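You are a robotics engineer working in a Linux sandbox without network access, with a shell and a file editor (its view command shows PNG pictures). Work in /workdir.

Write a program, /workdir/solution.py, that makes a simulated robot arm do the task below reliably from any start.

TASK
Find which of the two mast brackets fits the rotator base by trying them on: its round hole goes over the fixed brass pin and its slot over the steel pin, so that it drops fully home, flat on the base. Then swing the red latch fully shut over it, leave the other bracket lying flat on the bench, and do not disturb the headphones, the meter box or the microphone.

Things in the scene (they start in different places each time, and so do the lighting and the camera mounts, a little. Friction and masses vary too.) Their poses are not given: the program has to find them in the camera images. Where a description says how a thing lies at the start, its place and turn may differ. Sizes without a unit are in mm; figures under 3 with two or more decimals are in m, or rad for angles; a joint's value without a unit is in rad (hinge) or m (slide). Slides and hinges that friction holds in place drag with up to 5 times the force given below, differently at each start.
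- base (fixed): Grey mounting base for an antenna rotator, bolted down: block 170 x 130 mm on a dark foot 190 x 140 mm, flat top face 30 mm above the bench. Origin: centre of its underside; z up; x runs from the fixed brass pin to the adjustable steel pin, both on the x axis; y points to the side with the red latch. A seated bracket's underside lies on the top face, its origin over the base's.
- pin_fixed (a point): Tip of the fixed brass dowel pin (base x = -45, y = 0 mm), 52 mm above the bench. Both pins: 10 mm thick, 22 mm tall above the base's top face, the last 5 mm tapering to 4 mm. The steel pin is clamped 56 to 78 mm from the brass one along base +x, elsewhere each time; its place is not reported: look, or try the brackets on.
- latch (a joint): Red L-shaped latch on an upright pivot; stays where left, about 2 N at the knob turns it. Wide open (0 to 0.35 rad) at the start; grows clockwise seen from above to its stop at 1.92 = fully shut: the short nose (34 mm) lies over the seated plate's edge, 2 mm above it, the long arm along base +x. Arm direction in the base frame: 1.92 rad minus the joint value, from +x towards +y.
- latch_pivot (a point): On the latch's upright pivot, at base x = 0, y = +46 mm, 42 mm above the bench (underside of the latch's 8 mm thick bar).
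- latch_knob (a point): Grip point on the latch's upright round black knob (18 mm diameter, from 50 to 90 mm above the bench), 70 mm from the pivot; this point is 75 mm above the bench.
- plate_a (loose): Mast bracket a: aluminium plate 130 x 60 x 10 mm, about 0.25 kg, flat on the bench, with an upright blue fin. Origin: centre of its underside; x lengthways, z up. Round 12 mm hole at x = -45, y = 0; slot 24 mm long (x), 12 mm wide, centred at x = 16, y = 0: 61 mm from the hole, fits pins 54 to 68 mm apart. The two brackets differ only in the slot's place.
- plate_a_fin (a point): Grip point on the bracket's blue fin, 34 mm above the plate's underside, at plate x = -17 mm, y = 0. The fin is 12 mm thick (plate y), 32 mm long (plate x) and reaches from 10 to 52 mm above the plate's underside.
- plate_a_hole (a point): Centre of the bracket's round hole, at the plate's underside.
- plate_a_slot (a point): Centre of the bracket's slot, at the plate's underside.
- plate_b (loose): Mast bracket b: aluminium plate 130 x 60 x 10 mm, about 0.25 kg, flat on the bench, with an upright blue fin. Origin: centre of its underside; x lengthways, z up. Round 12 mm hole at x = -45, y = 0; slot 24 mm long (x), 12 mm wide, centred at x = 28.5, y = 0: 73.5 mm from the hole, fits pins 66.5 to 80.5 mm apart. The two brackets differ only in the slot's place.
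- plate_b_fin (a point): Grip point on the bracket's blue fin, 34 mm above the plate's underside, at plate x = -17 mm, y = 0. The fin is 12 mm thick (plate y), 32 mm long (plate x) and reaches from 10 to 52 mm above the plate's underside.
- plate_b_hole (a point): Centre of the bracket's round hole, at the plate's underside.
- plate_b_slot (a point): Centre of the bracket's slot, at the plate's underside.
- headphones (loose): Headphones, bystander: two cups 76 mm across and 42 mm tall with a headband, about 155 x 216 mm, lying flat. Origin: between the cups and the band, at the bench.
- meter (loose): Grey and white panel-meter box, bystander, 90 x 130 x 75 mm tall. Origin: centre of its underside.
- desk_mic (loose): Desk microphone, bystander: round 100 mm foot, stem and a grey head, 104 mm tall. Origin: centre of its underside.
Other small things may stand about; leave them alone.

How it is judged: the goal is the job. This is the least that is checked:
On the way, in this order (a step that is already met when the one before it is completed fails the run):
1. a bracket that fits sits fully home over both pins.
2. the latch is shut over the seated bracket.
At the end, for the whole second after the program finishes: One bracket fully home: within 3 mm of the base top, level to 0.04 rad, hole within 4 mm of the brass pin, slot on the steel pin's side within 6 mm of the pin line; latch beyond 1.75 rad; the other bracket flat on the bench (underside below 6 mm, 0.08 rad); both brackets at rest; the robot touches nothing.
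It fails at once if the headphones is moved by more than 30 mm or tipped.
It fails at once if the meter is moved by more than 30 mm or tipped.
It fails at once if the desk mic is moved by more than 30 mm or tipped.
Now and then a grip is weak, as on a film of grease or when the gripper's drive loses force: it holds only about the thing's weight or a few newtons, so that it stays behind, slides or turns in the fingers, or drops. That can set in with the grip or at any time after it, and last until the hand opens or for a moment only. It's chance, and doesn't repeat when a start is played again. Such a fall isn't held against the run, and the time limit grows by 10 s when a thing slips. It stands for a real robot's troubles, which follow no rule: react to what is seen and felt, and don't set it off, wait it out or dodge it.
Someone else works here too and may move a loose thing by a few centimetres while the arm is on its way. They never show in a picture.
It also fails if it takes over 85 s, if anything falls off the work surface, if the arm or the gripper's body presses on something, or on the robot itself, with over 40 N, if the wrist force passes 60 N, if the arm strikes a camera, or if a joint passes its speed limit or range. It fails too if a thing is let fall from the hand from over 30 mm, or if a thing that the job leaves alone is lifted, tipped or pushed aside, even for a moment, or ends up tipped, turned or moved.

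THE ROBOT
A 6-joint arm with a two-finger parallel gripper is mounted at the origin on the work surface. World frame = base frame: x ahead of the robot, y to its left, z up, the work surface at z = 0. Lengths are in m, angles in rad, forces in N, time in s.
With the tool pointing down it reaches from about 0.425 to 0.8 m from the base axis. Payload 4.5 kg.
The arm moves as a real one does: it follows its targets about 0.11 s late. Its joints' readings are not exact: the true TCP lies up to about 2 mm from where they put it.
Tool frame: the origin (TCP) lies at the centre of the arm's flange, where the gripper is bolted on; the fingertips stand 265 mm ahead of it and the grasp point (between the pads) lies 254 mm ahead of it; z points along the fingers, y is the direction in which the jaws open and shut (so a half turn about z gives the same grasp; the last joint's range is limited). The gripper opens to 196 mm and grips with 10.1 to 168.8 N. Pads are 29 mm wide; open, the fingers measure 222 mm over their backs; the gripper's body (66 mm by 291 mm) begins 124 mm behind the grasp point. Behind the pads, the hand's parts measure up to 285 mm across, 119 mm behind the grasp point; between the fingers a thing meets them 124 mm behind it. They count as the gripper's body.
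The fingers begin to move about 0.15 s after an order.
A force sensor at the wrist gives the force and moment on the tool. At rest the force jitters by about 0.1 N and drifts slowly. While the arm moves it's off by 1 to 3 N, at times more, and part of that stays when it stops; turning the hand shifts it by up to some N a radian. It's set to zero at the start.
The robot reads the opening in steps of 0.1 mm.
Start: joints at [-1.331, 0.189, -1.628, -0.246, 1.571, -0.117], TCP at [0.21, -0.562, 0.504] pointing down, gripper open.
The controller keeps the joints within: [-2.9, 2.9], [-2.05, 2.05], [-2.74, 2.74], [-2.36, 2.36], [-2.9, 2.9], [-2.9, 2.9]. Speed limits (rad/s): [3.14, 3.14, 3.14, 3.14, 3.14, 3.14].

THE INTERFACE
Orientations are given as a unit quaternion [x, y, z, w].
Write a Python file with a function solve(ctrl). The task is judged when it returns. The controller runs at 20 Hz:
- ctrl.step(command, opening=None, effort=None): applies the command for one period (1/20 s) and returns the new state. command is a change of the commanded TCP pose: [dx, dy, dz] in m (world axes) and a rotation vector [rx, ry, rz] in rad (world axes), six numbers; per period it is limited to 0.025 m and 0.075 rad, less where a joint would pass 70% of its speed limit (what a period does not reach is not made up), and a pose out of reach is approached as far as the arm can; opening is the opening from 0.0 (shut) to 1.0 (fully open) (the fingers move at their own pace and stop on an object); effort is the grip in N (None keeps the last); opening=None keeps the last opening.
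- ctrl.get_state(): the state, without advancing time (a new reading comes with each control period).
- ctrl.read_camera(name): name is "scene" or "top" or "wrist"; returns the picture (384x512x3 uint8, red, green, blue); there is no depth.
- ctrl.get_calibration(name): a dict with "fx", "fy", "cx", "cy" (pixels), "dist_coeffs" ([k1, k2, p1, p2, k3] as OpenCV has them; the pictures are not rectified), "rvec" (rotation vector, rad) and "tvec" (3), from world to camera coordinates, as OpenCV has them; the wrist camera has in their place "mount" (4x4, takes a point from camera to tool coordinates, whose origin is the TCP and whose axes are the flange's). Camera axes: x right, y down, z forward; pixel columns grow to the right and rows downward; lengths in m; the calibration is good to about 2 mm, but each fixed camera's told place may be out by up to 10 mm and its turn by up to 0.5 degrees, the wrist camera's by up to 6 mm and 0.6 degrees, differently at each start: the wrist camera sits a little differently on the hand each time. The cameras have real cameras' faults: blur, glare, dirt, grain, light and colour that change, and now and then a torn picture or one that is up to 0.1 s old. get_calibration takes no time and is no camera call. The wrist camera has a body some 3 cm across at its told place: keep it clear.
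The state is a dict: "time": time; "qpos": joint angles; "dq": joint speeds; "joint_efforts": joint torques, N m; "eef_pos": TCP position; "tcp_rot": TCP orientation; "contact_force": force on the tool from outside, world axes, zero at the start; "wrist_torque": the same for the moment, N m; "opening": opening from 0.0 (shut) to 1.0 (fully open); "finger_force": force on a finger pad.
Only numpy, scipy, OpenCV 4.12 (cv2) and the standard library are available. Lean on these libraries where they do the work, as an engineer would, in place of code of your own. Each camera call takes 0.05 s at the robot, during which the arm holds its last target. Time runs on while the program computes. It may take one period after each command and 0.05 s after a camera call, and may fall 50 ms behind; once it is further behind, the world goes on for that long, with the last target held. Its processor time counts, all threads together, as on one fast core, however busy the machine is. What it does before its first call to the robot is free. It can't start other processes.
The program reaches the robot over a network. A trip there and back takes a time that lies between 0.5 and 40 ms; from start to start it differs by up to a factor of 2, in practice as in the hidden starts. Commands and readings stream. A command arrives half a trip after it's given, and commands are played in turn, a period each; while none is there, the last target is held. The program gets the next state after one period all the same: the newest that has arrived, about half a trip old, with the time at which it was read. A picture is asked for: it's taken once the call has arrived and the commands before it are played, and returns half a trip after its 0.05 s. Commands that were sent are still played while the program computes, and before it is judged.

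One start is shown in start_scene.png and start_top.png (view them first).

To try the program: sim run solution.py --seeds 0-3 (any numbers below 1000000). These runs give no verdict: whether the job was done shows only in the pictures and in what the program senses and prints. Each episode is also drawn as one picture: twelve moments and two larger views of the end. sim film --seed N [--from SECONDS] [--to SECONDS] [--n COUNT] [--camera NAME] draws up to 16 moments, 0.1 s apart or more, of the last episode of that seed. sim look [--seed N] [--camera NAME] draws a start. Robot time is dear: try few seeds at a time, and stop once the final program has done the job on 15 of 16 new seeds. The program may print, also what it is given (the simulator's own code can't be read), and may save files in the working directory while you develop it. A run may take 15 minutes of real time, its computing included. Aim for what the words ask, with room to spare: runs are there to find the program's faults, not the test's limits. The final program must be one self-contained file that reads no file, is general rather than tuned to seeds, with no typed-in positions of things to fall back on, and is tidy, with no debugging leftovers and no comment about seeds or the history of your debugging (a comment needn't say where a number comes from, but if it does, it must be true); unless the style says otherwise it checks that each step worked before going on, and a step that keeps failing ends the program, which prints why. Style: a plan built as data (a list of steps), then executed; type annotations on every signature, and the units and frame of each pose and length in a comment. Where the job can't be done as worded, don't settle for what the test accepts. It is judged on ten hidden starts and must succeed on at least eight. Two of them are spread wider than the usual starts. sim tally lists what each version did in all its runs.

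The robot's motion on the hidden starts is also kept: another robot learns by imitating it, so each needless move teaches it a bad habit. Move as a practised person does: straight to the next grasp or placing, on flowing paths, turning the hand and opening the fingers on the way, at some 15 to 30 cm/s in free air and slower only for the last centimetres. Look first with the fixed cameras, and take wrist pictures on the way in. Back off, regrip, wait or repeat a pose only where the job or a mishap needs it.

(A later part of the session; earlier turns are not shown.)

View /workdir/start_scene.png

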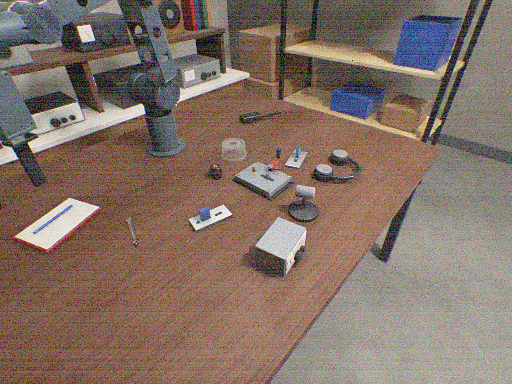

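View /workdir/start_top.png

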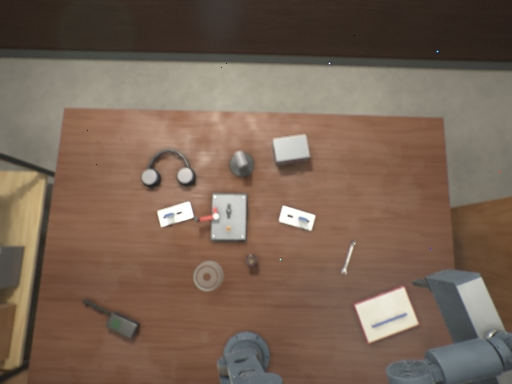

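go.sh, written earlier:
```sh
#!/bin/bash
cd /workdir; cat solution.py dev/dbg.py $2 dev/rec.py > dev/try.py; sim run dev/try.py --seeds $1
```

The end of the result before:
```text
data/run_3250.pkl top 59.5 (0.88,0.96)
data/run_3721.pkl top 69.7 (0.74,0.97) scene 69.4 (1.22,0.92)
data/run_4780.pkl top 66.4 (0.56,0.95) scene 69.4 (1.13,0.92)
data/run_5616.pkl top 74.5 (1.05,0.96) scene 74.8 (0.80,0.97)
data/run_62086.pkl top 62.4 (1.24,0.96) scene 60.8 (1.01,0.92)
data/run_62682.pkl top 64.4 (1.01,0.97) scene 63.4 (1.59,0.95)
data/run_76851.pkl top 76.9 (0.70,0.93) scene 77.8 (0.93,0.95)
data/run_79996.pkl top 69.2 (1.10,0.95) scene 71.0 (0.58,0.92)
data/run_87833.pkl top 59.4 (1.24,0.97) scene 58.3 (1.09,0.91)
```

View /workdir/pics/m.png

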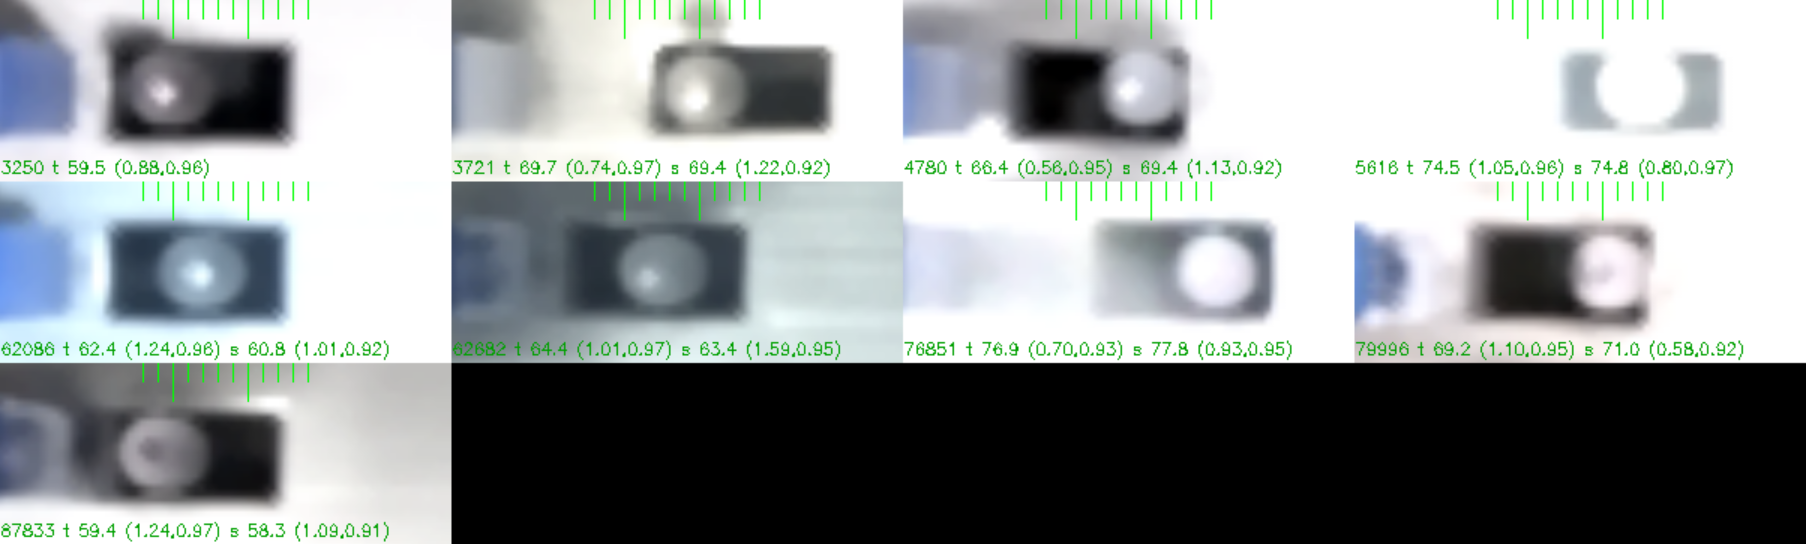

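```bash
cd /workdir; cat > dev/inj_drop.py <<'E'
_D={'n':0}
def _inject(r,o,e):
    if not _J: return o,e
    job=_J[0]; arm=job.arm
    if 'd' not in _D:
        import os
        k=0
        while True:
            try: os.close(os.open(f'/workdir/data/ticket_{k}',os.O_CREAT|os.O_EXCL)); break
            except FileExistsError: k+=1
        _D['d']=DISTS[k%len(DISTS)]
    d=np.hypot(*(arm.hand[:2,3]-apply(job.base,FIN)[:2]))
    if _D['n']==0 and arm.state['finger_force']>40 and d<_D['d'] and arm.target[2]>.09:
        _D['n']=1; print('  DROP at',round(d,3),round(arm.target[2],3),arm.state['time'])
    if 0<_D['n']<4: _D['n']+=1; return .016/STROKE,e
    if _D['n']==4: _D['n']=5; return 0.,e
    return o,e
E
(cat dev/inj_drop.py; echo 'DISTS=[.2,.14,.1,.05]') > dev/i.py; rm -f data/ticket_*; dev/go.sh 12-15 dev/i.py | grep -v "carry74"
```

```text
seed 12: ran (35.53 s, 1.0 s of it while the program computed)
  peaks (forces smoothed over 0.04 s; joint_speed as a share of its limit): {'wrist_N': 23.23, 'joint_speed': 0.47}
  printed:
    0.00 > survey h 249.0 gh 34.0 latch 0.00 twist -0.12
    the pins look 64.8 mm apart: trying bracket a first
    0.10 > pick h 249.0 gh 34.0 latch 0.06 twist -0.12
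      3.92 pick48 [446.8 269.4   3.7] rpy [ 0.     0.    -0.533] sup 1.00 sp [1.7 0.6 8. ] z 156 dr 0.292
      4.17 pick48 [445.7 270.2   3.8] rpy [ 0.    -0.    -0.537] sup 1.00 sp [0.9 0.3 7.2] z 134 dr 0.194
      4.42 pick48 [445.4 270.    4.1] rpy [-0.    -0.    -0.537] sup 1.00 sp [0.5 0.2 5. ] z 92 dr 0.054
      5.27 measure_grip58 [1.  0.9 4. ] rpy [-0.     0.001 -0.003] sup 0.97 sp [0.2 0.2 4.4] z 34 dr 0.001
    5.27 > carry h 35.4 gh 35.4 latch 0.06 twist 0.97
      5.77 measure_grip58 [0.5 0.9 5. ] rpy [-0.    -0.026 -0.003] sup 0.97 sp [0.9 0.2 4.3] z 100 dr 0.001
      6.22 measure_grip58 [0.8 0.9 5.6] rpy [-0.    -0.017 -0.003] sup 0.97 sp [1.  0.2 4.3] z 150 dr 0.170
      6.92 measure_grip58 [-0.2  1.   4.1] rpy [ 0.    -0.052 -0.008] sup 0.94 sp [0.9 0.2 4.6] z 149 dr 0.286
      DROP at 0.038 0.146 6.925
      7.12 measure_grip58 [-0.   0.9  3.1] rpy [ 0.    -0.036 -0.004] sup 0.91 sp [0.9 0.3 4.6] z 135 dr 0.153
      7.33 measure_grip58 [10.2  1.8 -4.2] rpy [0.001 0.132 0.005] sup 0.36 sp [1.4 0.4 9.4] z 110 dr 0.073
    7.4 s, carry: the bracket slipped out of the fingers
    7.38 > find bracket h 114.1 gh 35.4 latch 0.06 twist 0.23
      8.78 search_plate48 [615.   37.9  18.1] rpy [ 0.229 -0.086  1.338] sup 0.56 sp [ 0.3  1.9 14.9] z 160 dr 0.006
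      8.78 search_plate58 [611.1  35.4  27.4] rpy [-0.299 -0.182 -1.816] sup 0.40 sp [ 0.5  1.2 14.5] z 160 dr 0.006
      8.78 search_plate48 [503.4  66.5  19.9] rpy [ 0.01  -0.015  1.312] sup 0.56 sp [ 0.2  0.6 10.4] z 160 dr 0.006
      8.78 search_plate58 [503.9  66.3  25.5] rpy [ 0.081 -0.013 -1.818] sup 0.52 sp [ 0.2  0.6 11.3] z 160 dr 0.006
      8.78 search_plate48 [609.8  38.4  25.2] rpy [0.03  0.018 1.305] sup 0.75 sp [0.2 0.4 8.4] z 160 dr 0.006
      8.78 search_plate58 [610.   38.4  22.6] rpy [0.009 0.017 1.305] sup 0.60 sp [0.2 0.3 7.9] z 160 dr 0.006
      8.78 search_plate48 [503.6  66.4  21.5] rpy [ 0.018 -0.024  1.311] sup 0.56 sp [ 0.3  0.6 10.4] z 160 dr 0.006
      8.78 search_plate58 [503.9  66.2  25.8] rpy [ 0.075 -0.007 -1.819] sup 0.57 sp [ 0.2  0.6 11.2] z 160 dr 0.006
      8.78 search_plate48 [484.7  71.6  31.4] rpy [-0.018  0.247  1.298] sup 0.36 sp [ 2.8  2.4 27.1] z 160 dr 0.006
      8.78 search_plate58 [485.3  72.   44.7] rpy [0.059 0.376 1.331] sup 0.41 sp [ 2.   1.6 19.6] z 160 dr 0.006
      8.78 search_plate48 [535.9  28.3  53.4] rpy [-0.016 -0.663  2.744] sup 0.53 sp [5.7 1.9 9.1] z 160 dr 0.006
      8.78 search_plate58 [534.7  29.4  55.9] rpy [-0.065 -0.682  2.729] sup 0.51 sp [5.3 1.9 7.6] z 160 dr 0.006
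      8.78 find_bracket74 [556.9  52.4   2. ] rpy [ 0.    -0.    -0.259] sup 0.95 sp [0.1 0.1 1.8] z 160 dr 0.006
      latch [ 0.08 94.43]
      8.78 seat_error58 [610.   38.4  22.9] rpy [0.009 0.017 1.305] sup 0.62 sp [0.2 0.2 7.2] z 160 dr 0.006
    8.78 > clear latch h 160.6 gh 35.4 latch 0.08 twist 0.26
    8.78 > pick h 160.6 gh 35.4 latch 0.08 twist 0.26
    12.4 s, pick: the fingers did not close on the fin
    12.37 > find bracket h 73.0 gh 35.4 latch 0.08 twist -1.38
      13.68 search_plate48 [614.4  45.8   1.4] rpy [-0.06  -0.41  -1.811] sup 0.42 sp [ 3.2  1.1 10.3] z 160 dr 0.002
      13.68 search_plate58 [614.4  44.8  -0.1] rpy [-0.079 -0.357 -1.793] sup 0.41 sp [2.7 0.8 9. ] z 160 dr 0.002
      13.68 search_plate48 [500.9  67.4  19.4] rpy [0.006 0.009 1.317] sup 0.71 sp [0.2 0.9 9.2] z 160 dr 0.002
      13.68 search_plate58 [500.9  67.3  19.2] rpy [0.013 0.003 1.315] sup 0.62 sp [0.2 0.6 8.8] z 160 dr 0.002
      13.68 search_plate48 [610.3  37.    4. ] rpy [ 0.112 -0.235 -1.846] sup 0.52 sp [1.6 1.1 6.7] z 160 dr 0.002
      13.68 search_plate58 [611.2  35.1  17.1] rpy [ 0.317 -0.276 -1.853] sup 0.50 sp [ 1.3  1.9 14.6] z 160 dr 0.002
      13.68 search_plate48 [501.2  67.3  20.9] rpy [0.008 0.009 1.317] sup 0.73 sp [0.2 0.9 9.2] z 160 dr 0.002
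      13.68 search_plate58 [500.9  67.3  19.3] rpy [0.012 0.003 1.315] sup 0.62 sp [0.2 0.6 8.8] z 160 dr 0.002
      13.68 search_plate48 [542.4  27.3  55.3] rpy [-0.214 -0.193  2.842] sup 0.57 sp [ 0.3  1.2 13.2] z 160 dr 0.002
      13.68 search_plate58 [542.2  27.7  55.1] rpy [-0.218 -0.192  2.843] sup 0.53 sp [ 0.3  1.  11.9] z 160 dr 0.002
      13.68 search_plate48 [640.9 141.4  59.1] rpy [-0.063 -0.027  2.899] sup 0.25 sp [ 0.9  3.2 48.8] z 160 dr 0.002
      13.68 search_plate58 [640.8 140.4  63. ] rpy [ 0.043  0.029 -0.229] sup 0.17 sp [ 0.8  2.8 43.6] z 160 dr 0.002
      13.68 find_bracket74 [554.6  53.3   1.8] rpy [ 0.     0.    -0.258] sup 0.99 sp [0.4 0.1 1.6] z 160 dr 0.002
      latch [ 0.1  90.74]
      13.68 seat_error58 [500.9  67.4  19.2] rpy [0.012 0.003 1.315] sup 0.62 sp [0.2 0.5 8.4] z 160 dr 0.002
    13.68 > clear latch h 160.5 gh 35.4 latch 0.10 twist -1.46
    13.68 > pick h 160.5 gh 35.4 latch 0.10 twist -1.46
    16.5 s, pick: the fingers did not close on the fin
    16.52 > find bracket h 75.6 gh 35.4 latch 0.10 twist -1.35
      17.72 search_plate48 [501.5  66.9  20.7] rpy [0.01  0.027 1.317] sup 0.67 sp [0.3 0.6 8.4] z 160 dr 0.009
      17.72 search_plate58 [501.2  67.   24. ] rpy [-0.012 -0.049 -1.824] sup 0.61 sp [0.2 0.5 5.7] z 160 dr 0.009
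      17.72 search_plate48 [609.1 198.4   7.8] rpy [-0.121  0.054  1.656] sup 0.50 sp [ 3.4  3.6 30. ] z 160 dr 0.009
      17.72 search_plate58 [609.7 198.5   9.3] rpy [-0.163  0.04   1.651] sup 0.50 sp [ 3.3  3.2 28.8] z 160 dr 0.009
      17.72 search_plate48 [501.3  67.7  19.4] rpy [0.036 0.045 1.32 ] sup 0.70 sp [1.  0.5 7.4] z 160 dr 0.009
      17.72 search_plate58 [501.   67.2  24.9] rpy [-0.024 -0.063 -1.823] sup 0.66 sp [0.3 0.4 5.5] z 160 dr 0.009
      17.72 search_plate48 [567.8  62.   45.2] rpy [0.47  0.373 2.877] sup 0.33 sp [ 0.6  1.9 10.6] z 160 dr 0.009
      17.72 search_plate58 [566.4  63.9  48.6] rpy [0.584 0.402 2.902] sup 0.41 sp [0.4 1.1 9.5] z 160 dr 0.009
      17.72 search_plate48 [577.5  66.7  70.9] rpy [ 0.813 -0.297  2.257] sup 0.19 sp [ 7.1  7.1 61.7] z 160 dr 0.009
      17.72 search_plate58 [580.   68.8  62.8] rpy [ 0.773 -0.285  2.246] sup 0.38 sp [ 1.7  3.  13.1] z 160 dr 0.009
      17.72 search_plate48 [329.9 164.   57.4] rpy [0.068 0.193 1.728] sup 0.25 sp [ 3.4  3.8 30.8] z 160 dr 0.009
      17.72 search_plate58 [328.2 163.2  54.8] rpy [-0.121 -0.223 -1.429] sup 0.33 sp [ 2.5  3.1 19.2] z 160 dr 0.009
      17.72 find_bracket74 [554.9  52.7  -0.1] rpy [ 0.    -0.    -0.259] sup 0.99 sp [0.4 0.1 1.7] z 160 dr 0.009
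      latch [ 0.08 93.24]
      17.72 seat_error58 [501.1  67.2  24.8] rpy [-0.024 -0.067 -1.823] sup 0.62 sp [0.2 0.3 4.5] z 160 dr 0.009
    17.72 > clear latch h 160.5 gh 35.4 latch 0.08 twist -1.44
    17.72 > pick h 160.5 gh 35.4 latch 0.08 twist -1.44
    22.8 s, pick: the fingers did not close on the fin
    22.77 > find bracket h 69.9 gh 35.4 latch 0.08 twist 1.86
      23.77 search_plate48 [503.2  63.4  18.2] rpy [ 0.008  0.021 -1.831] sup 0.69 sp [0.2 0.5 7.7] z 160 dr 0.001
      23.77 search_plate58 [503.2  63.4  18.8] rpy [ 0.008  0.021 -1.831] sup 0.59 sp [0.2 0.5 6.6] z 160 dr 0.001
      23.77 search_plate48 [508.7 180.9   3. ] rpy [ 0.11  -0.058 -1.356] sup 0.25 sp [ 5.2  3.3 52.1] z 160 dr 0.001
      23.77 search_plate58 [507.6 178.8   0.8] rpy [ 0.258 -0.162 -1.35 ] sup 0.42 sp [ 4.5  2.8 57.6] z 160 dr 0.001
      23.77 search_plate48 [503.   63.5  20.9] rpy [ 0.01  -0.002 -1.829] sup 0.69 sp [0.2 0.5 7.9] z 160 dr 0.001
      23.77 search_plate58 [503.2  63.4  18.8] rpy [ 0.01   0.014 -1.83 ] sup 0.59 sp [0.2 0.5 6.7] z 160 dr 0.001
      23.77 search_plate48 [582.6  59.6  77.9] rpy [-0.487  0.75  -0.711] sup 0.10 sp [ 8.6  7.  73.8] z 160 dr 0.001
      23.77 search_plate58 [584.3  58.3  74.8] rpy [ 0.589 -0.719  2.379] sup 0.19 sp [ 6.   4.1 31.3] z 160 dr 0.001
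      23.77 search_plate48 [574.1  51.6  80.1] rpy [-0.93   0.546 -0.959] sup 0.23 sp [ 5.8  6.5 39.2] z 160 dr 0.001
      23.77 search_plate58 [570.6  52.6  84.8] rpy [-0.997  0.487 -1.03 ] sup 0.25 sp [ 4.9  6.3 32.2] z 160 dr 0.001
      23.77 search_plate48 [517.4 207.3  49.9] rpy [-0.01   0.001 -1.815] sup 0.31 sp [ 6.6  4.6 54.3] z 160 dr 0.001
      23.77 search_plate58 [517.2 207.3  49.8] rpy [-0.015  0.    -1.813] sup 0.31 sp [ 6.6  4.6 54.5] z 160 dr 0.001
      23.77 find_bracket74 [556.1  49.4   1.9] rpy [-0.    -0.    -0.259] sup 0.95 sp [0.4 0.1 1.7] z 160 dr 0.001
      latch [ 0.08 81.36]
      23.77 seat_error58 [503.2  63.4  18.7] rpy [ 0.01   0.017 -1.83 ] sup 0.59 sp [0.2 0.3 5.5] z 160 dr 0.001
    23.77 > clear latch h 156.2 gh 35.4 latch 0.08 twist 1.93
    23.77 > pick h 156.2 gh 35.4 latch 0.08 twist 1.93
    26.6 s, pick: the fingers did not close on the fin
    26.57 > find bracket h 72.2 gh 35.4 latch 0.08 twist 1.85
      27.93 search_plate48 [503.4  63.7  19.4] rpy [ 0.02   0.013 -1.829] sup 0.67 sp [ 0.2  0.6 10. ] z 160 dr 0.003
      27.93 search_plate58 [503.3  63.8  19.3] rpy [-0.002  0.093 -1.836] sup 0.60 sp [0.2 0.5 7.1] z 160 dr 0.003
      27.93 search_plate48 [545.4 157.5  -2.7] rpy [0.047 0.166 0.119] sup 0.38 sp [ 4.9  3.6 20.7] z 160 dr 0.003
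      27.93 search_plate58 [546.6 157.7   0.9] rpy [0.062 0.105 0.118] sup 0.50 sp [ 4.1  3.6 23.9] z 160 dr 0.003
      27.93 search_plate48 [529.8  58.1  27.4] rpy [ 0.2   -0.292  1.186] sup 0.33 sp [ 1.9  1.9 16. ] z 160 dr 0.003
      27.93 search_plate58 [524.2  56.5  36. ] rpy [ 0.294 -0.357  1.162] sup 0.33 sp [ 1.4  2.2 12.4] z 160 dr 0.003
      27.93 search_plate48 [577.3  78.   36.3] rpy [-0.377 -0.25  -0.316] sup 0.46 sp [ 0.4  2.4 12.4] z 160 dr 0.003
      27.93 search_plate58 [573.6  77.6  47.1] rpy [-0.32  -0.225 -0.309] sup 0.49 sp [ 0.2  1.1 11.4] z 160 dr 0.003
      27.93 search_plate48 [576.4  55.1  87.2] rpy [-0.811  0.738 -0.871] sup 0.17 sp [ 7.7  7.5 71.4] z 160 dr 0.003
      27.93 search_plate58 [577.2  53.4  84.3] rpy [-0.786  0.783 -0.79 ] sup 0.21 sp [ 7.6  5.2 34.6] z 160 dr 0.003
      27.93 search_plate48 [308.1 113.8  53.4] rpy [-0.027  0.028  0.403] sup 0.25 sp [ 3.3  6.3 40.6] z 160 dr 0.003
      27.93 search_plate58 [312.1 112.5  60.5] rpy [-0.045 -0.032  0.372] sup 0.26 sp [ 2.9  2.8 27.6] z 160 dr 0.003
      27.93 find_bracket74 [556.4  49.6   0.2] rpy [ 0.   -0.   -0.26] sup 0.96 sp [0.4 0.1 1.7] z 160 dr 0.003
      latch [ 0.08 71.96]
      27.93 seat_error58 [503.3  63.6  19.6] rpy [-0.002  0.104 -1.836] sup 0.59 sp [0.3 0.3 5.3] z 160 dr 0.003
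    27.93 > clear latch h 160.5 gh 35.4 latch 0.08 twist 1.93
    27.93 > pick h 160.5 gh 35.4 latch 0.08 twist 1.93
    29.5 s, pick: the fingers did not close on the fin
    29.50 > find bracket h 91.3 gh 35.4 latch 0.08 twist 1.85
      30.70 search_plate48 [503.2  63.6  19.8] rpy [ 0.031 -0.012 -1.826] sup 0.65 sp [0.2 0.6 9.5] z 160 dr 0.002
      30.70 search_plate58 [503.2  63.7  18.3] rpy [ 0.019  0.022 -1.829] sup 0.56 sp [0.2 0.5 7.9] z 160 dr 0.002
      30.70 search_plate48 [576.5   9.   19.3] rpy [ 0.174  0.634 -0.273] sup 0.44 sp [8.5 1.5 5.5] z 160 dr 0.002
      30.70 search_plate58 [574.3   8.4  22.8] rpy [-0.012 -0.593  2.784] sup 0.50 sp [5.1 0.5 6.5] z 160 dr 0.002
      30.70 search_plate48 [526.1  61.8  31.4] rpy [-0.045 -0.255  0.735] sup 0.21 sp [ 1.9  0.8 13.6] z 160 dr 0.002
      30.70 search_plate58 [524.1  59.9  44.1] rpy [ 0.036  0.412 -2.361] sup 0.28 sp [2.6 0.5 9.4] z 160 dr 0.002
      30.70 search_plate48 [608.6  35.6  24.6] rpy [0.023 0.005 1.307] sup 0.71 sp [0.2 1.  9.3] z 160 dr 0.002
      30.70 search_plate58 [608.6  35.6  24.8] rpy [-0.039 -0.002 -1.833] sup 0.60 sp [0.2 1.  9.4] z 160 dr 0.002
      30.70 search_plate48 [521.9  55.2  51.8] rpy [-0.108 -0.625  0.91 ] sup 0.31 sp [3.9 0.5 7. ] z 160 dr 0.002
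      30.70 search_plate58 [520.4  54.5  55.6] rpy [ 0.021  0.607 -2.251] sup 0.34 sp [3.7 0.5 7.6] z 160 dr 0.002
      30.70 search_plate48 [506.4 174.2  51.7] rpy [-0.041 -0.028 -1.357] sup 0.19 sp [ 5.   3.9 43.4] z 160 dr 0.002
      30.70 search_plate58 [505.5 173.2  57.7] rpy [ 0.076 -0.075 -1.315] sup 0.25 sp [ 4.3  3.1 44.6] z 160 dr 0.002
      30.70 find_bracket74 [556.2  49.6   1. ] rpy [ 0.   -0.   -0.26] sup 0.99 sp [0.4 0.1 1.8] z 160 dr 0.002
      latch [ 0.08 84.08]
      30.70 seat_error58 [608.6  35.6  24.6] rpy [-0.039 -0.002 -1.833] sup 0.60 sp [0.2 0.8 9. ] z 160 dr 0.002
    30.70 > clear latch h 160.8 gh 35.4 latch 0.08 twist 1.94
    30.70 > pick h 160.8 gh 35.4 latch 0.08 twist 1.94
    34.2 s, pick: the fingers did not close on the fin
    giving up: the step 'pick' keeps failing
    log data/run_18223.pkl
seed 13: ran (40.0 s, 1.12 s of it while the program computed)
  peaks (forces smoothed over 0.04 s; joint_speed as a share of its limit): {'wrist_N': 27.82, 'joint_speed': 0.46}; upsets: ['plate_a was moved 32 mm at 1.3 s']
  printed:
    0.00 > survey h 249.0 gh 34.0 latch 0.00 twist -0.12
    the pins look 58.4 mm apart: trying bracket a first
    0.10 > pick h 249.0 gh 34.0 latch 0.32 twist -0.12
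      1.93 pick48 [ 496.6 -326.5    6.5] rpy [-0.     0.    -2.005] sup 1.00 sp [0.9 0.5 7.2] z 157 dr 0.309
      2.18 pick48 [ 498.4 -323.     7.2] rpy [-0.     0.    -2.011] sup 1.00 sp [0.2 0.2 3.3] z 133 dr 0.198
      2.43 pick48 [ 498.2 -322.3    1. ] rpy [-0.    -0.    -2.013] sup 1.00 sp [0.2 0.1 3.1] z 127 dr 0.049
      2.68 pick48 [ 498.1 -323.2   11.1] rpy [-0.    0.   -2.01] sup 1.00 sp [0.2 0.1 3.6] z 124 dr 0.134
      2.94 pick48 [ 498.5 -323.     6.7] rpy [-0.    0.   -2.01] sup 1.00 sp [0.5 0.2 5.1] z 100 dr 0.084
      3.79 measure_grip58 [-0.3 -4.2  2.5] rpy [0.    0.001 0.007] sup 0.94 sp [0.2 0.2 4.3] z 36 dr 0.001
    3.79 > carry h 37.2 gh 37.2 latch 0.32 twist 1.35
      4.24 measure_grip58 [-0.9 -4.1  4.2] rpy [-0.    -0.031  0.008] sup 1.00 sp [0.9 0.2 4.3] z 91 dr 0.001
      4.69 measure_grip58 [-0.6 -4.1  6.6] rpy [-0.    -0.029  0.01 ] sup 1.00 sp [0.9 0.2 4.4] z 150 dr 0.140
      DROP at 0.093 0.151 5.5917
      5.90 measure_grip58 [-1.   0.8 -1.9] rpy [-0.     0.09  -0.003] sup 0.41 sp [1.7 0.4 7.8] z 149 dr 0.302
    6.0 s, carry: the bracket slipped out of the fingers
    6.00 > find bracket h 149.8 gh 37.2 latch 0.32 twist 0.13
      7.05 search_plate48 [660.6 -37.5  19.6] rpy [-0.016  0.017  1.375] sup 0.67 sp [0.2 0.4 8.6] z 160 dr 0.009
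      7.05 search_plate58 [660.6 -37.4  16.7] rpy [-0.025  0.046  1.371] sup 0.59 sp [0.2 0.3 7.2] z 160 dr 0.009
      7.05 search_plate48 [551.4 -13.1   8.4] rpy [-0.01  -0.019  1.117] sup 0.06 sp [ 8.9  3.7 75.9] z 160 dr 0.009
      7.05 search_plate58 [553.7 -16.5  24.8] rpy [-0.166  0.125  1.286] sup 0.34 sp [ 0.7  2.1 24.1] z 160 dr 0.009
      7.05 search_plate48 [570.3 -20.5  22.5] rpy [-0.002 -0.189  1.376] sup 0.50 sp [ 0.3  1.7 12. ] z 160 dr 0.009
      7.05 search_plate58 [571.7 -20.7  27.8] rpy [ 0.044  0.227 -1.749] sup 0.43 sp [ 1.7  1.9 14.2] z 160 dr 0.009
< truncated lines 160-280 >
...  -0.01   0.006] sup 0.97 sp [1.  0.3 4.8] z 150 dr 0.182
      DROP at 0.199 0.15 4.9917
    5.4 s, carry: the bracket slipped out of the fingers
    5.39 > find bracket h 151.5 gh 36.0 latch 0.20 twist -1.04
      6.94 search_plate48 [ 562.6 -138.1    3.2] rpy [ 0.027  0.04  -2.791] sup 1.00 sp [1.  1.2 6.2] z 160 dr 0.004
      6.94 search_plate58 [ 562.7 -138.3    2.6] rpy [-0.034 -0.029  0.348] sup 1.00 sp [0.4 0.7 5.2] z 160 dr 0.004
      6.94 search_plate48 [570.7   2.7  16.7] rpy [-0.009 -0.019  1.859] sup 0.71 sp [0.9 0.6 9.1] z 160 dr 0.004
      6.94 search_plate58 [570.9   2.3  20.2] rpy [ 0.001 -0.032 -1.28 ] sup 0.59 sp [1.8 0.6 7.6] z 160 dr 0.004
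      6.94 search_plate48 [571.9   1.4  32.3] rpy [0.018 0.168 1.87 ] sup 0.67 sp [4.2 0.7 5.4] z 160 dr 0.004
      6.94 search_plate58 [571.7   1.   30.6] rpy [0.015 0.142 1.868] sup 0.57 sp [3.  0.5 5.1] z 160 dr 0.004
      6.94 search_plate48 [ 562.8 -137.3    7.1] rpy [ 0.038  0.061 -2.789] sup 1.00 sp [1.2 1.2 6. ] z 160 dr 0.004
      6.94 search_plate58 [ 562.6 -138.3    2.7] rpy [-0.032 -0.031  0.349] sup 1.00 sp [0.4 0.7 5.2] z 160 dr 0.004
      6.94 search_plate48 [ 550.9 -164.    54. ] rpy [ 0.164 -0.286  1.852] sup 0.48 sp [ 4.8  0.7 17.4] z 160 dr 0.004
      6.94 search_plate58 [ 549.6 -167.    49.4] rpy [ 0.184 -0.25   1.85 ] sup 0.55 sp [ 4.6  0.7 17.9] z 160 dr 0.004
      6.94 search_plate48 [584.8 -73.7  70.7] rpy [0.83  0.143 1.767] sup 0.35 sp [ 0.4  3.1 11. ] z 160 dr 0.004
      6.94 search_plate58 [582.  -73.2  73.2] rpy [-0.867 -0.177 -1.333] sup 0.43 sp [ 0.2  1.6 10.3] z 160 dr 0.004
      6.94 find_bracket48 [ 562.4 -139.2   -2.7] rpy [-0.    -0.     0.345] sup 1.00 sp [0.3 0.6 4.1] z 160 dr 0.004
      6.94 find_bracket74 [623.3  18.1  -0.8] rpy [-0.   -0.    0.29] sup 1.00 sp [0.6 0.7 2.5] z 160 dr 0.004
      latch [1.92 0.05]
      6.94 seat_error58 [ 562.6 -137.9    2.9] rpy [-0.    -0.042  0.349] sup 1.00 sp [0.3 0.4 5.3] z 160 dr 0.004
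    6.94 > clear latch h 160.6 gh 36.0 latch 0.20 twist -1.20
    6.94 > pick h 160.6 gh 36.0 latch 0.20 twist -1.20
      7.34 pick48 [ 562.3 -139.3   -3.2] rpy [-0.    -0.     0.344] sup 1.00 sp [0.3 0.5 4.4] z 153 dr 0.072
      7.60 pick48 [ 561.5 -139.1   -5.1] rpy [-0.    -0.     0.344] sup 0.97 sp [0.4 0.4 6. ] z 138 dr 0.151
      7.85 pick48 [ 561.6 -138.     3.5] rpy [-0.   -0.    0.34] sup 1.00 sp [0.5 0.2 5.4] z 102 dr 0.077
      8.75 measure_grip58 [-0.1 -0.9  1.6] rpy [0.    0.001 0.001] sup 0.97 sp [0.2 0.2 4.6] z 34 dr 0.000
    8.75 > carry h 35.3 gh 35.3 latch 0.20 twist -0.72
      9.25 measure_grip58 [-1.2 -1.   0.1] rpy [-0.    -0.054  0.002] sup 1.00 sp [0.9 0.2 4.5] z 100 dr 0.001
      9.71 measure_grip58 [-0.9 -1.   0.7] rpy [-0.    -0.044  0.002] sup 1.00 sp [0.9 0.2 4.5] z 150 dr 0.161
      10.16 measure_grip58 [-1.3 -1.2  0.3] rpy [-0.    -0.071  0.007] sup 0.94 sp [0.9 0.3 4.9] z 149 dr 0.275
      10.36 measure_grip58 [-1.1 -1.3  3. ] rpy [-0.    -0.077  0.003] sup 0.60 sp [1.3 0.4 9. ] z 135 dr 0.146
      10.56 measure_grip58 [-0.9 -1.2  2. ] rpy [-0.    -0.054  0.004] sup 0.57 sp [1.4 0.4 8.7] z 111 dr 0.046
      10.77 measure_grip58 [-1.2 -1.2  1. ] rpy [-0.    -0.063  0.002] sup 0.69 sp [1.2 0.3 7.3] z 96 dr 0.028
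    10.82 > try on h 98.1 gh 35.3 latch 0.20 twist -0.37
    12.52 > reach knob h 65.2 gh 35.3 latch 0.20 twist -0.38
      12.92 reach_knob74 [621.7  18.6  -0.9] rpy [ 0.    -0.     0.286] sup 0.95 sp [0.4 0.1 2.3] z 106 dr 0.001
      12.92 seat_error58 [623.5  19.   33.8] rpy [ 0.    -0.074  0.285] sup 0.97 sp [0.6 0.2 5.7] z 106 dr 0.001
      latch [  0.2 124.4]
    14.92 > shut latch h 77.5 gh 35.3 latch 0.20 twist -1.91
    17.02 > withdraw h 76.8 gh 35.3 latch 1.92 twist -0.21
      17.62 withdraw74 [624.5  19.4  -0.3] rpy [-0.     0.     0.288] sup 0.92 sp [1.5 0.7 4.2] z 127 dr 0.000
      latch [ 1.92 31.58]
    done: bracket b is home and the latch stands at 1.92 rad
    log data/run_71475.pkl
seed 15: stopped at 23.60 s: the force at the wrist passed 60 N (23.6 s, 0.72 s of it while the program computed)
  peaks (forces smoothed over 0.04 s; joint_speed as a share of its limit): {'wrist_N': 69.36, 'joint_speed': 0.46}
  printed:
    0.00 > survey h 249.0 gh 34.0 latch 0.00 twist -0.12
    the pins look 67.8 mm apart: trying bracket b first
    0.11 > pick h 249.0 gh 34.0 latch 0.04 twist -0.12
      1.77 pick48 [ 483.  -294.5   14.7] rpy [ 0.    -0.    -0.055] sup 0.97 sp [0.3 1.4 4.9] z 154 dr 0.328
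      2.02 pick48 [ 483.  -292.5   -1.6] rpy [ 0.    -0.    -0.068] sup 1.00 sp [0.4 0.2 4.3] z 124 dr 0.177
      3.02 measure_grip58 [1.7 5.7 4.1] rpy [-0.  0. -0.] sup 1.00 sp [0.2 0.2 4. ] z 34 dr 0.000
    3.02 > carry h 35.2 gh 35.2 latch 0.04 twist -0.62
      3.52 measure_grip58 [0.7 5.7 4.5] rpy [ 0.    -0.045 -0.003] sup 1.00 sp [0.8 0.2 4.2] z 100 dr 0.001
      3.98 measure_grip58 [0.1 5.7 3.3] rpy [-0.   -0.08  0.  ] sup 1.00 sp [0.8 0.2 4.2] z 150 dr 0.170
      DROP at 0.136 0.15 4.325
      4.68 measure_grip58 [  8.    6.1 -12.3] rpy [0.001 0.211 0.006] sup 0.53 sp [1.9 0.5 6.9] z 149 dr 0.288
    4.7 s, carry: the bracket slid or turned in the fingers
    4.68 > put back h 150.5 gh 35.2 latch 0.04 twist -0.01
    4.7 s, put back: the bracket slipped out of the fingers
    4.73 > find bracket h 149.8 gh 35.2 latch 0.04 twist 0.01
      5.88 search_plate48 [428.7 -28.6  21.1] rpy [0.105 0.099 1.243] sup 0.60 sp [1.6 0.9 8.6] z 160 dr 0.003
      5.88 search_plate58 [429.6 -30.   28. ] rpy [0.119 0.128 1.254] sup 0.48 sp [1.8 0.9 8.3] z 160 dr 0.003
      5.88 search_plate48 [493.  -99.1  33.2] rpy [ 0.001 -0.069 -0.279] sup 1.00 sp [0.2 0.3 2.8] z 160 dr 0.003
      5.88 search_plate58 [493.1 -99.2  34.7] rpy [ 0.005 -0.069 -0.279] sup 1.00 sp [0.2 0.4 2.7] z 160 dr 0.003
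      5.88 search_plate48 [493.  -99.1  33.7] rpy [-0.    -0.074 -0.279] sup 1.00 sp [0.2 0.3 2.8] z 160 dr 0.003
      5.88 search_plate58 [493.1 -99.2  34.8] rpy [ 0.005 -0.068 -0.279] sup 1.00 sp [0.2 0.4 2.7] z 160 dr 0.003
      5.88 search_plate48 [429.8 -30.3  29.5] rpy [0.117 0.131 1.255] sup 0.60 sp [1.8 0.8 7.8] z 160 dr 0.003
      5.88 search_plate58 [430.1 -30.6  31.2] rpy [0.123 0.139 1.258] sup 0.48 sp [1.8 0.8 7.6] z 160 dr 0.003
      5.88 search_plate48 [444.5 -47.5  45.7] rpy [0.185 0.168 1.344] sup 0.25 sp [ 2.4  3.5 18.2] z 160 dr 0.003
      5.88 search_plate58 [440.8 -49.2  49.9] rpy [0.334 0.194 1.34 ] sup 0.30 sp [ 1.3  1.3 13.5] z 160 dr 0.003
      5.88 search_plate48 [375.9 -43.9  53.3] rpy [-0.221  0.049  2.79 ] sup 0.62 sp [ 5.7  4.6 44.2] z 160 dr 0.003
      5.88 search_plate58 [376.1 -44.2  53.2] rpy [-0.254  0.067  2.792] sup 0.62 sp [ 5.8  5.  47.4] z 160 dr 0.003
      5.88 find_bracket74 [479.  -48.8   3.4] rpy [ 0.     0.    -0.367] sup 0.62 sp [0.3 0.4 2.3] z 160 dr 0.003
      latch [ 0.06 97.51]
      5.88 seat_error58 [493.1 -99.2  34.7] rpy [ 0.005 -0.068 -0.279] sup 1.00 sp [0.2 0.1 2.7] z 160 dr 0.003
    5.88 > clear latch h 161.0 gh 35.2 latch 0.06 twist -0.06
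    5.88 > pick h 161.0 gh 35.2 latch 0.06 twist -0.06
      9.03 measure_grip58 [ 2.2  5.7 -0.8] rpy [ 0.    -0.054 -0.005] sup 1.00 sp [0.8 0.2 4.3] z 69 dr 0.000
    9.03 > carry h 69.7 gh 34.0 latch 0.06 twist -0.06
      9.47 measure_grip58 [2.3 5.7 0.1] rpy [ 0.    -0.047 -0.004] sup 0.95 sp [0.8 0.2 4.3] z 123 dr 0.001
      9.78 measure_grip58 [ 0.3  6.2 -2.9] rpy [ 0.002 -0.213 -0.018] sup 0.82 sp [0.6 0.2 5.1] z 150 dr 0.131
      9.98 measure_grip58 [ 1.9  6.  -3.3] rpy [ 0.    -0.09  -0.003] sup 0.68 sp [1.1 0.3 6.2] z 147 dr 0.124
      10.18 measure_grip58 [ 1.8  6.  -3.2] rpy [ 0.001 -0.096 -0.008] sup 0.73 sp [0.9 0.3 5.5] z 131 dr 0.037
    10.43 > try on h 108.5 gh 34.0 latch 0.06 twist 0.11
    12.28 > reach knob h 69.2 gh 34.0 latch 0.06 twist 0.11
      12.64 reach_knob74 [479.5 -48.9   4.6] rpy [ 0.     0.    -0.367] sup 0.83 sp [0.3 0.1 2.3] z 101 dr 0.001
      12.64 seat_error58 [482.4 -50.1  47.8] rpy [ 0.    -0.054 -0.37 ] sup 0.72 sp [0.7 0.2 8.3] z 101 dr 0.001
    12.6 s, reach knob: the bracket is not home
    12.64 > find bracket h 92.9 gh 34.0 latch 0.06 twist 0.11
      13.64 search_plate48 [427.5 -28.6  15.9] rpy [ 0.028 -0.018  1.202] sup 0.60 sp [ 0.2  0.5 11.9] z 160 dr 0.006
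      13.64 search_plate58 [427.9 -28.6  14.3] rpy [-0.011 -0.181  1.199] sup 0.51 sp [ 0.5  1.1 10.2] z 160 dr 0.006
      13.64 search_plate48 [528.8 -68.4  39.7] rpy [-0.194  0.343  1.149] sup 0.44 sp [2.7 0.5 6.5] z 160 dr 0.006
      13.64 search_plate58 [527.6 -66.7  46.5] rpy [-0.098  0.382  1.162] sup 0.50 sp [2.7 0.5 5.9] z 160 dr 0.006
      13.64 search_plate48 [531.5 -68.1  26.1] rpy [0.015 0.176 1.205] sup 0.56 sp [ 0.9  0.8 11.1] z 160 dr 0.006
      13.64 search_plate58 [531.8 -68.3  27.9] rpy [0.06  0.13  1.214] sup 0.47 sp [0.6 0.7 9.3] z 160 dr 0.006
      13.64 search_plate48 [427.6 -28.6  16.8] rpy [ 0.037 -0.013  1.202] sup 0.60 sp [ 0.2  0.5 12. ] z 160 dr 0.006
      13.64 search_plate58 [427.5 -28.6  16.4] rpy [-0.04   0.028 -1.94 ] sup 0.49 sp [ 0.2  0.5 11.5] z 160 dr 0.006
      13.64 search_plate48 [388.  -18.2  47.9] rpy [-0.002 -0.124  1.183] sup 0.38 sp [ 1.7  3.8 46.6] z 160 dr 0.006
      13.64 search_plate58 [387.9 -18.   46.3] rpy [-0.013 -0.088  1.182] sup 0.44 sp [ 1.4  3.7 46.1] z 160 dr 0.006
      13.64 search_plate48 [ 601.1 -193.5   50.1] rpy [ 0.039  0.002 -0.01 ] sup 0.38 sp [ 5.  10.  38.1] z 160 dr 0.006
      13.64 search_plate58 [ 601.1 -193.5   50.1] rpy [ 0.04   0.002 -0.011] sup 0.38 sp [ 5.  10.  38.2] z 160 dr 0.006
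      14.41 search_plate48 [427.2 -28.   15.4] rpy [ 0.023 -0.06   1.2  ] sup 0.73 sp [0.4 0.5 9.2] z 240 dr 0.000
      14.41 search_plate58 [427.3 -28.   18.4] rpy [-0.035  0.087 -1.946] sup 0.60 sp [0.6 0.5 8.7] z 240 dr 0.000
      14.41 search_plate48 [529.2 -68.   27.9] rpy [-0.086  0.262  1.183] sup 0.65 sp [2.7 0.8 8.4] z 240 dr 0.000
      14.41 search_plate58 [527.7 -67.1  38.8] rpy [-0.113  0.308  1.17 ] sup 0.52 sp [3.5 0.6 6.9] z 240 dr 0.000
      14.41 search_plate48 [427.4 -28.   19.7] rpy [ 0.039 -0.098  1.194] sup 0.73 sp [0.7 0.5 8.6] z 240 dr 0.000
      14.41 search_plate58 [427.4 -28.1  20.3] rpy [-0.043  0.105 -1.949] sup 0.60 sp [0.8 0.5 8.3] z 240 dr 0.000
      14.41 search_plate48 [528.1 -67.9  37.8] rpy [-0.131  0.311  1.165] sup 0.67 sp [3.1 0.7 7.5] z 240 dr 0.000
      14.41 search_plate58 [527.1 -66.9  43.2] rpy [-0.119  0.325  1.166] sup 0.53 sp [3.6 0.6 6.9] z 240 dr 0.000
      14.41 search_plate48 [427.6 -27.9  25.1] rpy [ 0.056 -0.136  1.188] sup 0.73 sp [1.  0.5 7.9] z 240 dr 0.000
      14.41 search_plate58 [427.5 -28.2  22.8] rpy [-0.056  0.127 -1.952] sup 0.60 sp [1.  0.5 7.6] z 240 dr 0.000
      14.41 search_plate48 [482.4 -90.5  60.8] rpy [ 0.464 -0.278  2.539] sup 0.35 sp [ 2.9  3.1 20.8] z 240 dr 0.000
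      14.41 search_plate58 [483.1 -90.6  60.7] rpy [ 0.49  -0.277  2.535] sup 0.28 sp [ 2.4  2.6 15.3] z 240 dr 0.000
      14.41 find_bracket74 [478.7 -48.    6. ] rpy [ 0.     0.    -0.366] sup 0.91 sp [0.2 0.1 2.1] z 240 dr 0.000
      latch [ 0.06 71.37]
      14.41 seat_error58 [427.3 -28.1  18.7] rpy [-0.035  0.094 -1.947] sup 0.62 sp [0.5 0.3 6.6] z 240 dr 0.000
    14.41 > clear latch h 236.7 gh 34.0 latch 0.06 twist 0.13
    14.41 > pick h 236.7 gh 34.0 latch 0.06 twist 0.13
    18.5 s, pick: the fingers did not close on the fin
    18.52 > find bracket h 56.4 gh 34.0 latch 0.06 twist 1.75
      19.88 search_plate48 [433.9 -36.2  18.7] rpy [-0.022  0.138 -1.943] sup 0.75 sp [0.8 0.7 4.3] z 160 dr 0.002
      19.88 search_plate58 [433.6 -36.2  23. ] rpy [-0.027  0.172 -1.944] sup 0.60 sp [1.1 0.7 4.1] z 160 dr 0.002
      19.88 search_plate48 [537.8 -75.9  14.6] rpy [ 0.056 -0.012 -1.94 ] sup 0.75 sp [0.2 0.8 9.7] z 160 dr 0.002
      19.88 search_plate58 [537.6 -75.8  15.2] rpy [ 0.067 -0.016 -1.941] sup 0.60 sp [ 0.2  0.7 10. ] z 160 dr 0.002
      19.88 search_plate48 [433.6 -36.3  22.8] rpy [-0.025  0.171 -1.944] sup 0.73 sp [1.1 0.7 4.1] z 160 dr 0.002
      19.88 search_plate58 [433.5 -36.2  24. ] rpy [-0.028  0.18  -1.945] sup 0.60 sp [1.1 0.7 4.1] z 160 dr 0.002
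      19.88 search_plate48 [467.9  54.1  29.5] rpy [ 0.033 -0.103 -1.909] sup 0.88 sp [ 3.9  1.9 23.6] z 160 dr 0.002
      19.88 search_plate58 [468.7  53.4  32.1] rpy [-0.095  0.1    1.22 ] sup 0.75 sp [ 3.  2. 22.] z 160 dr 0.002
      19.88 search_plate48 [458.7  30.2  41.3] rpy [-0.089 -0.038 -1.925] sup 0.52 sp [ 3.   2.4 14.7] z 160 dr 0.002
      19.88 search_plate58 [457.1  26.6  39.2] rpy [-0.112 -0.213 -1.913] sup 0.52 sp [ 2.1  1.3 11.8] z 160 dr 0.002
      19.88 search_plate48 [325.8 142.   50.7] rpy [-0.041 -0.128 -1.985] sup 0.25 sp [ 3.   6.6 25.8] z 160 dr 0.002
      19.88 search_plate58 [325.8 139.2  48.1] rpy [-0.109 -0.203 -2.009] sup 0.22 sp [ 4.8  6.8 29.1] z 160 dr 0.002
      20.66 search_plate48 [434.8 -35.1  23.3] rpy [-0.01   0.159 -1.943] sup 0.73 sp [2.  0.7 4.8] z 240 dr 0.001
      20.66 search_plate58 [434.7 -34.8  31. ] rpy [-0.013  0.196 -1.944] sup 0.60 sp [2.4 0.6 4.7] z 240 dr 0.001
      20.66 search_plate48 [538.6 -75.3  17.5] rpy [ 0.02  -0.053 -1.937] sup 0.71 sp [ 0.2  1.  10.4] z 240 dr 0.001
      20.66 search_plate58 [538.3 -75.1  19. ] rpy [-0.028  0.054  1.204] sup 0.60 sp [ 0.2  0.9 10.4] z 240 dr 0.001
      20.66 search_plate48 [434.7 -34.8  30.3] rpy [-0.012  0.193 -1.944] sup 0.73 sp [2.3 0.6 4.8] z 240 dr 0.001
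      20.66 search_plate58 [434.7 -34.6  33.3] rpy [-0.014  0.206 -1.945] sup 0.60 sp [2.5 0.6 4.7] z 240 dr 0.001
      20.66 search_plate48 [538.2 -75.   19.8] rpy [ 0.031 -0.053 -1.937] sup 0.71 sp [ 0.2  0.9 10.4] z 240 dr 0.001
      20.66 search_plate58 [538.3 -75.1  19.3] rpy [-0.03   0.054  1.204] sup 0.59 sp [ 0.2  0.9 10.4] z 240 dr 0.001
      20.66 search_plate48 [434.6 -34.6  37.2] rpy [-0.014  0.222 -1.945] sup 0.73 sp [2.6 0.6 4.7] z 240 dr 0.001
      20.66 search_plate58 [434.6 -34.5  35.8] rpy [-0.014  0.218 -1.945] sup 0.60 sp [2.6 0.6 4.7] z 240 dr 0.001
      20.66 search_plate48 [396.3 110.   69.2] rpy [ 0.154  0.124 -0.251] sup 0.20 sp [ 0.5  2.3 23.6] z 240 dr 0.001
      20.66 search_plate58 [396.8 104.3  79.8] rpy [ 0.178  0.146 -0.288] sup 0.25 sp [ 0.4  2.1 25.9] z 240 dr 0.001
      20.66 find_bracket74 [484.9 -54.   10.7] rpy [-0.    -0.    -0.365] sup 0.97 sp [0.5 0.2 2.1] z 240 dr 0.001
      latch [ 0.02 63.07]
      20.66 seat_error58 [434.7 -34.6  33.8] rpy [-0.014  0.209 -1.945] sup 0.60 sp [1.6 0.4 4.3] z 240 dr 0.001
    20.66 > clear latch h 237.1 gh 34.0 latch 0.02 twist 1.91
    20.66 > pick h 237.1 gh 34.0 latch 0.02 twist 1.91
    23.3 s, pick: the fingers did not close on the fin
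    23.32 > find bracket h 91.8 gh 34.0 latch 0.02 twist 1.73
seed 12 drawn, picture: /workdir/pics/film_20_12.png
seed 13 drawn, picture: /workdir/pics/film_20_13.png
seed 14 drawn, picture: /workdir/pics/film_20_14.png
seed 15 drawn, picture: /workdir/pics/film_20_15.png
4 run
```

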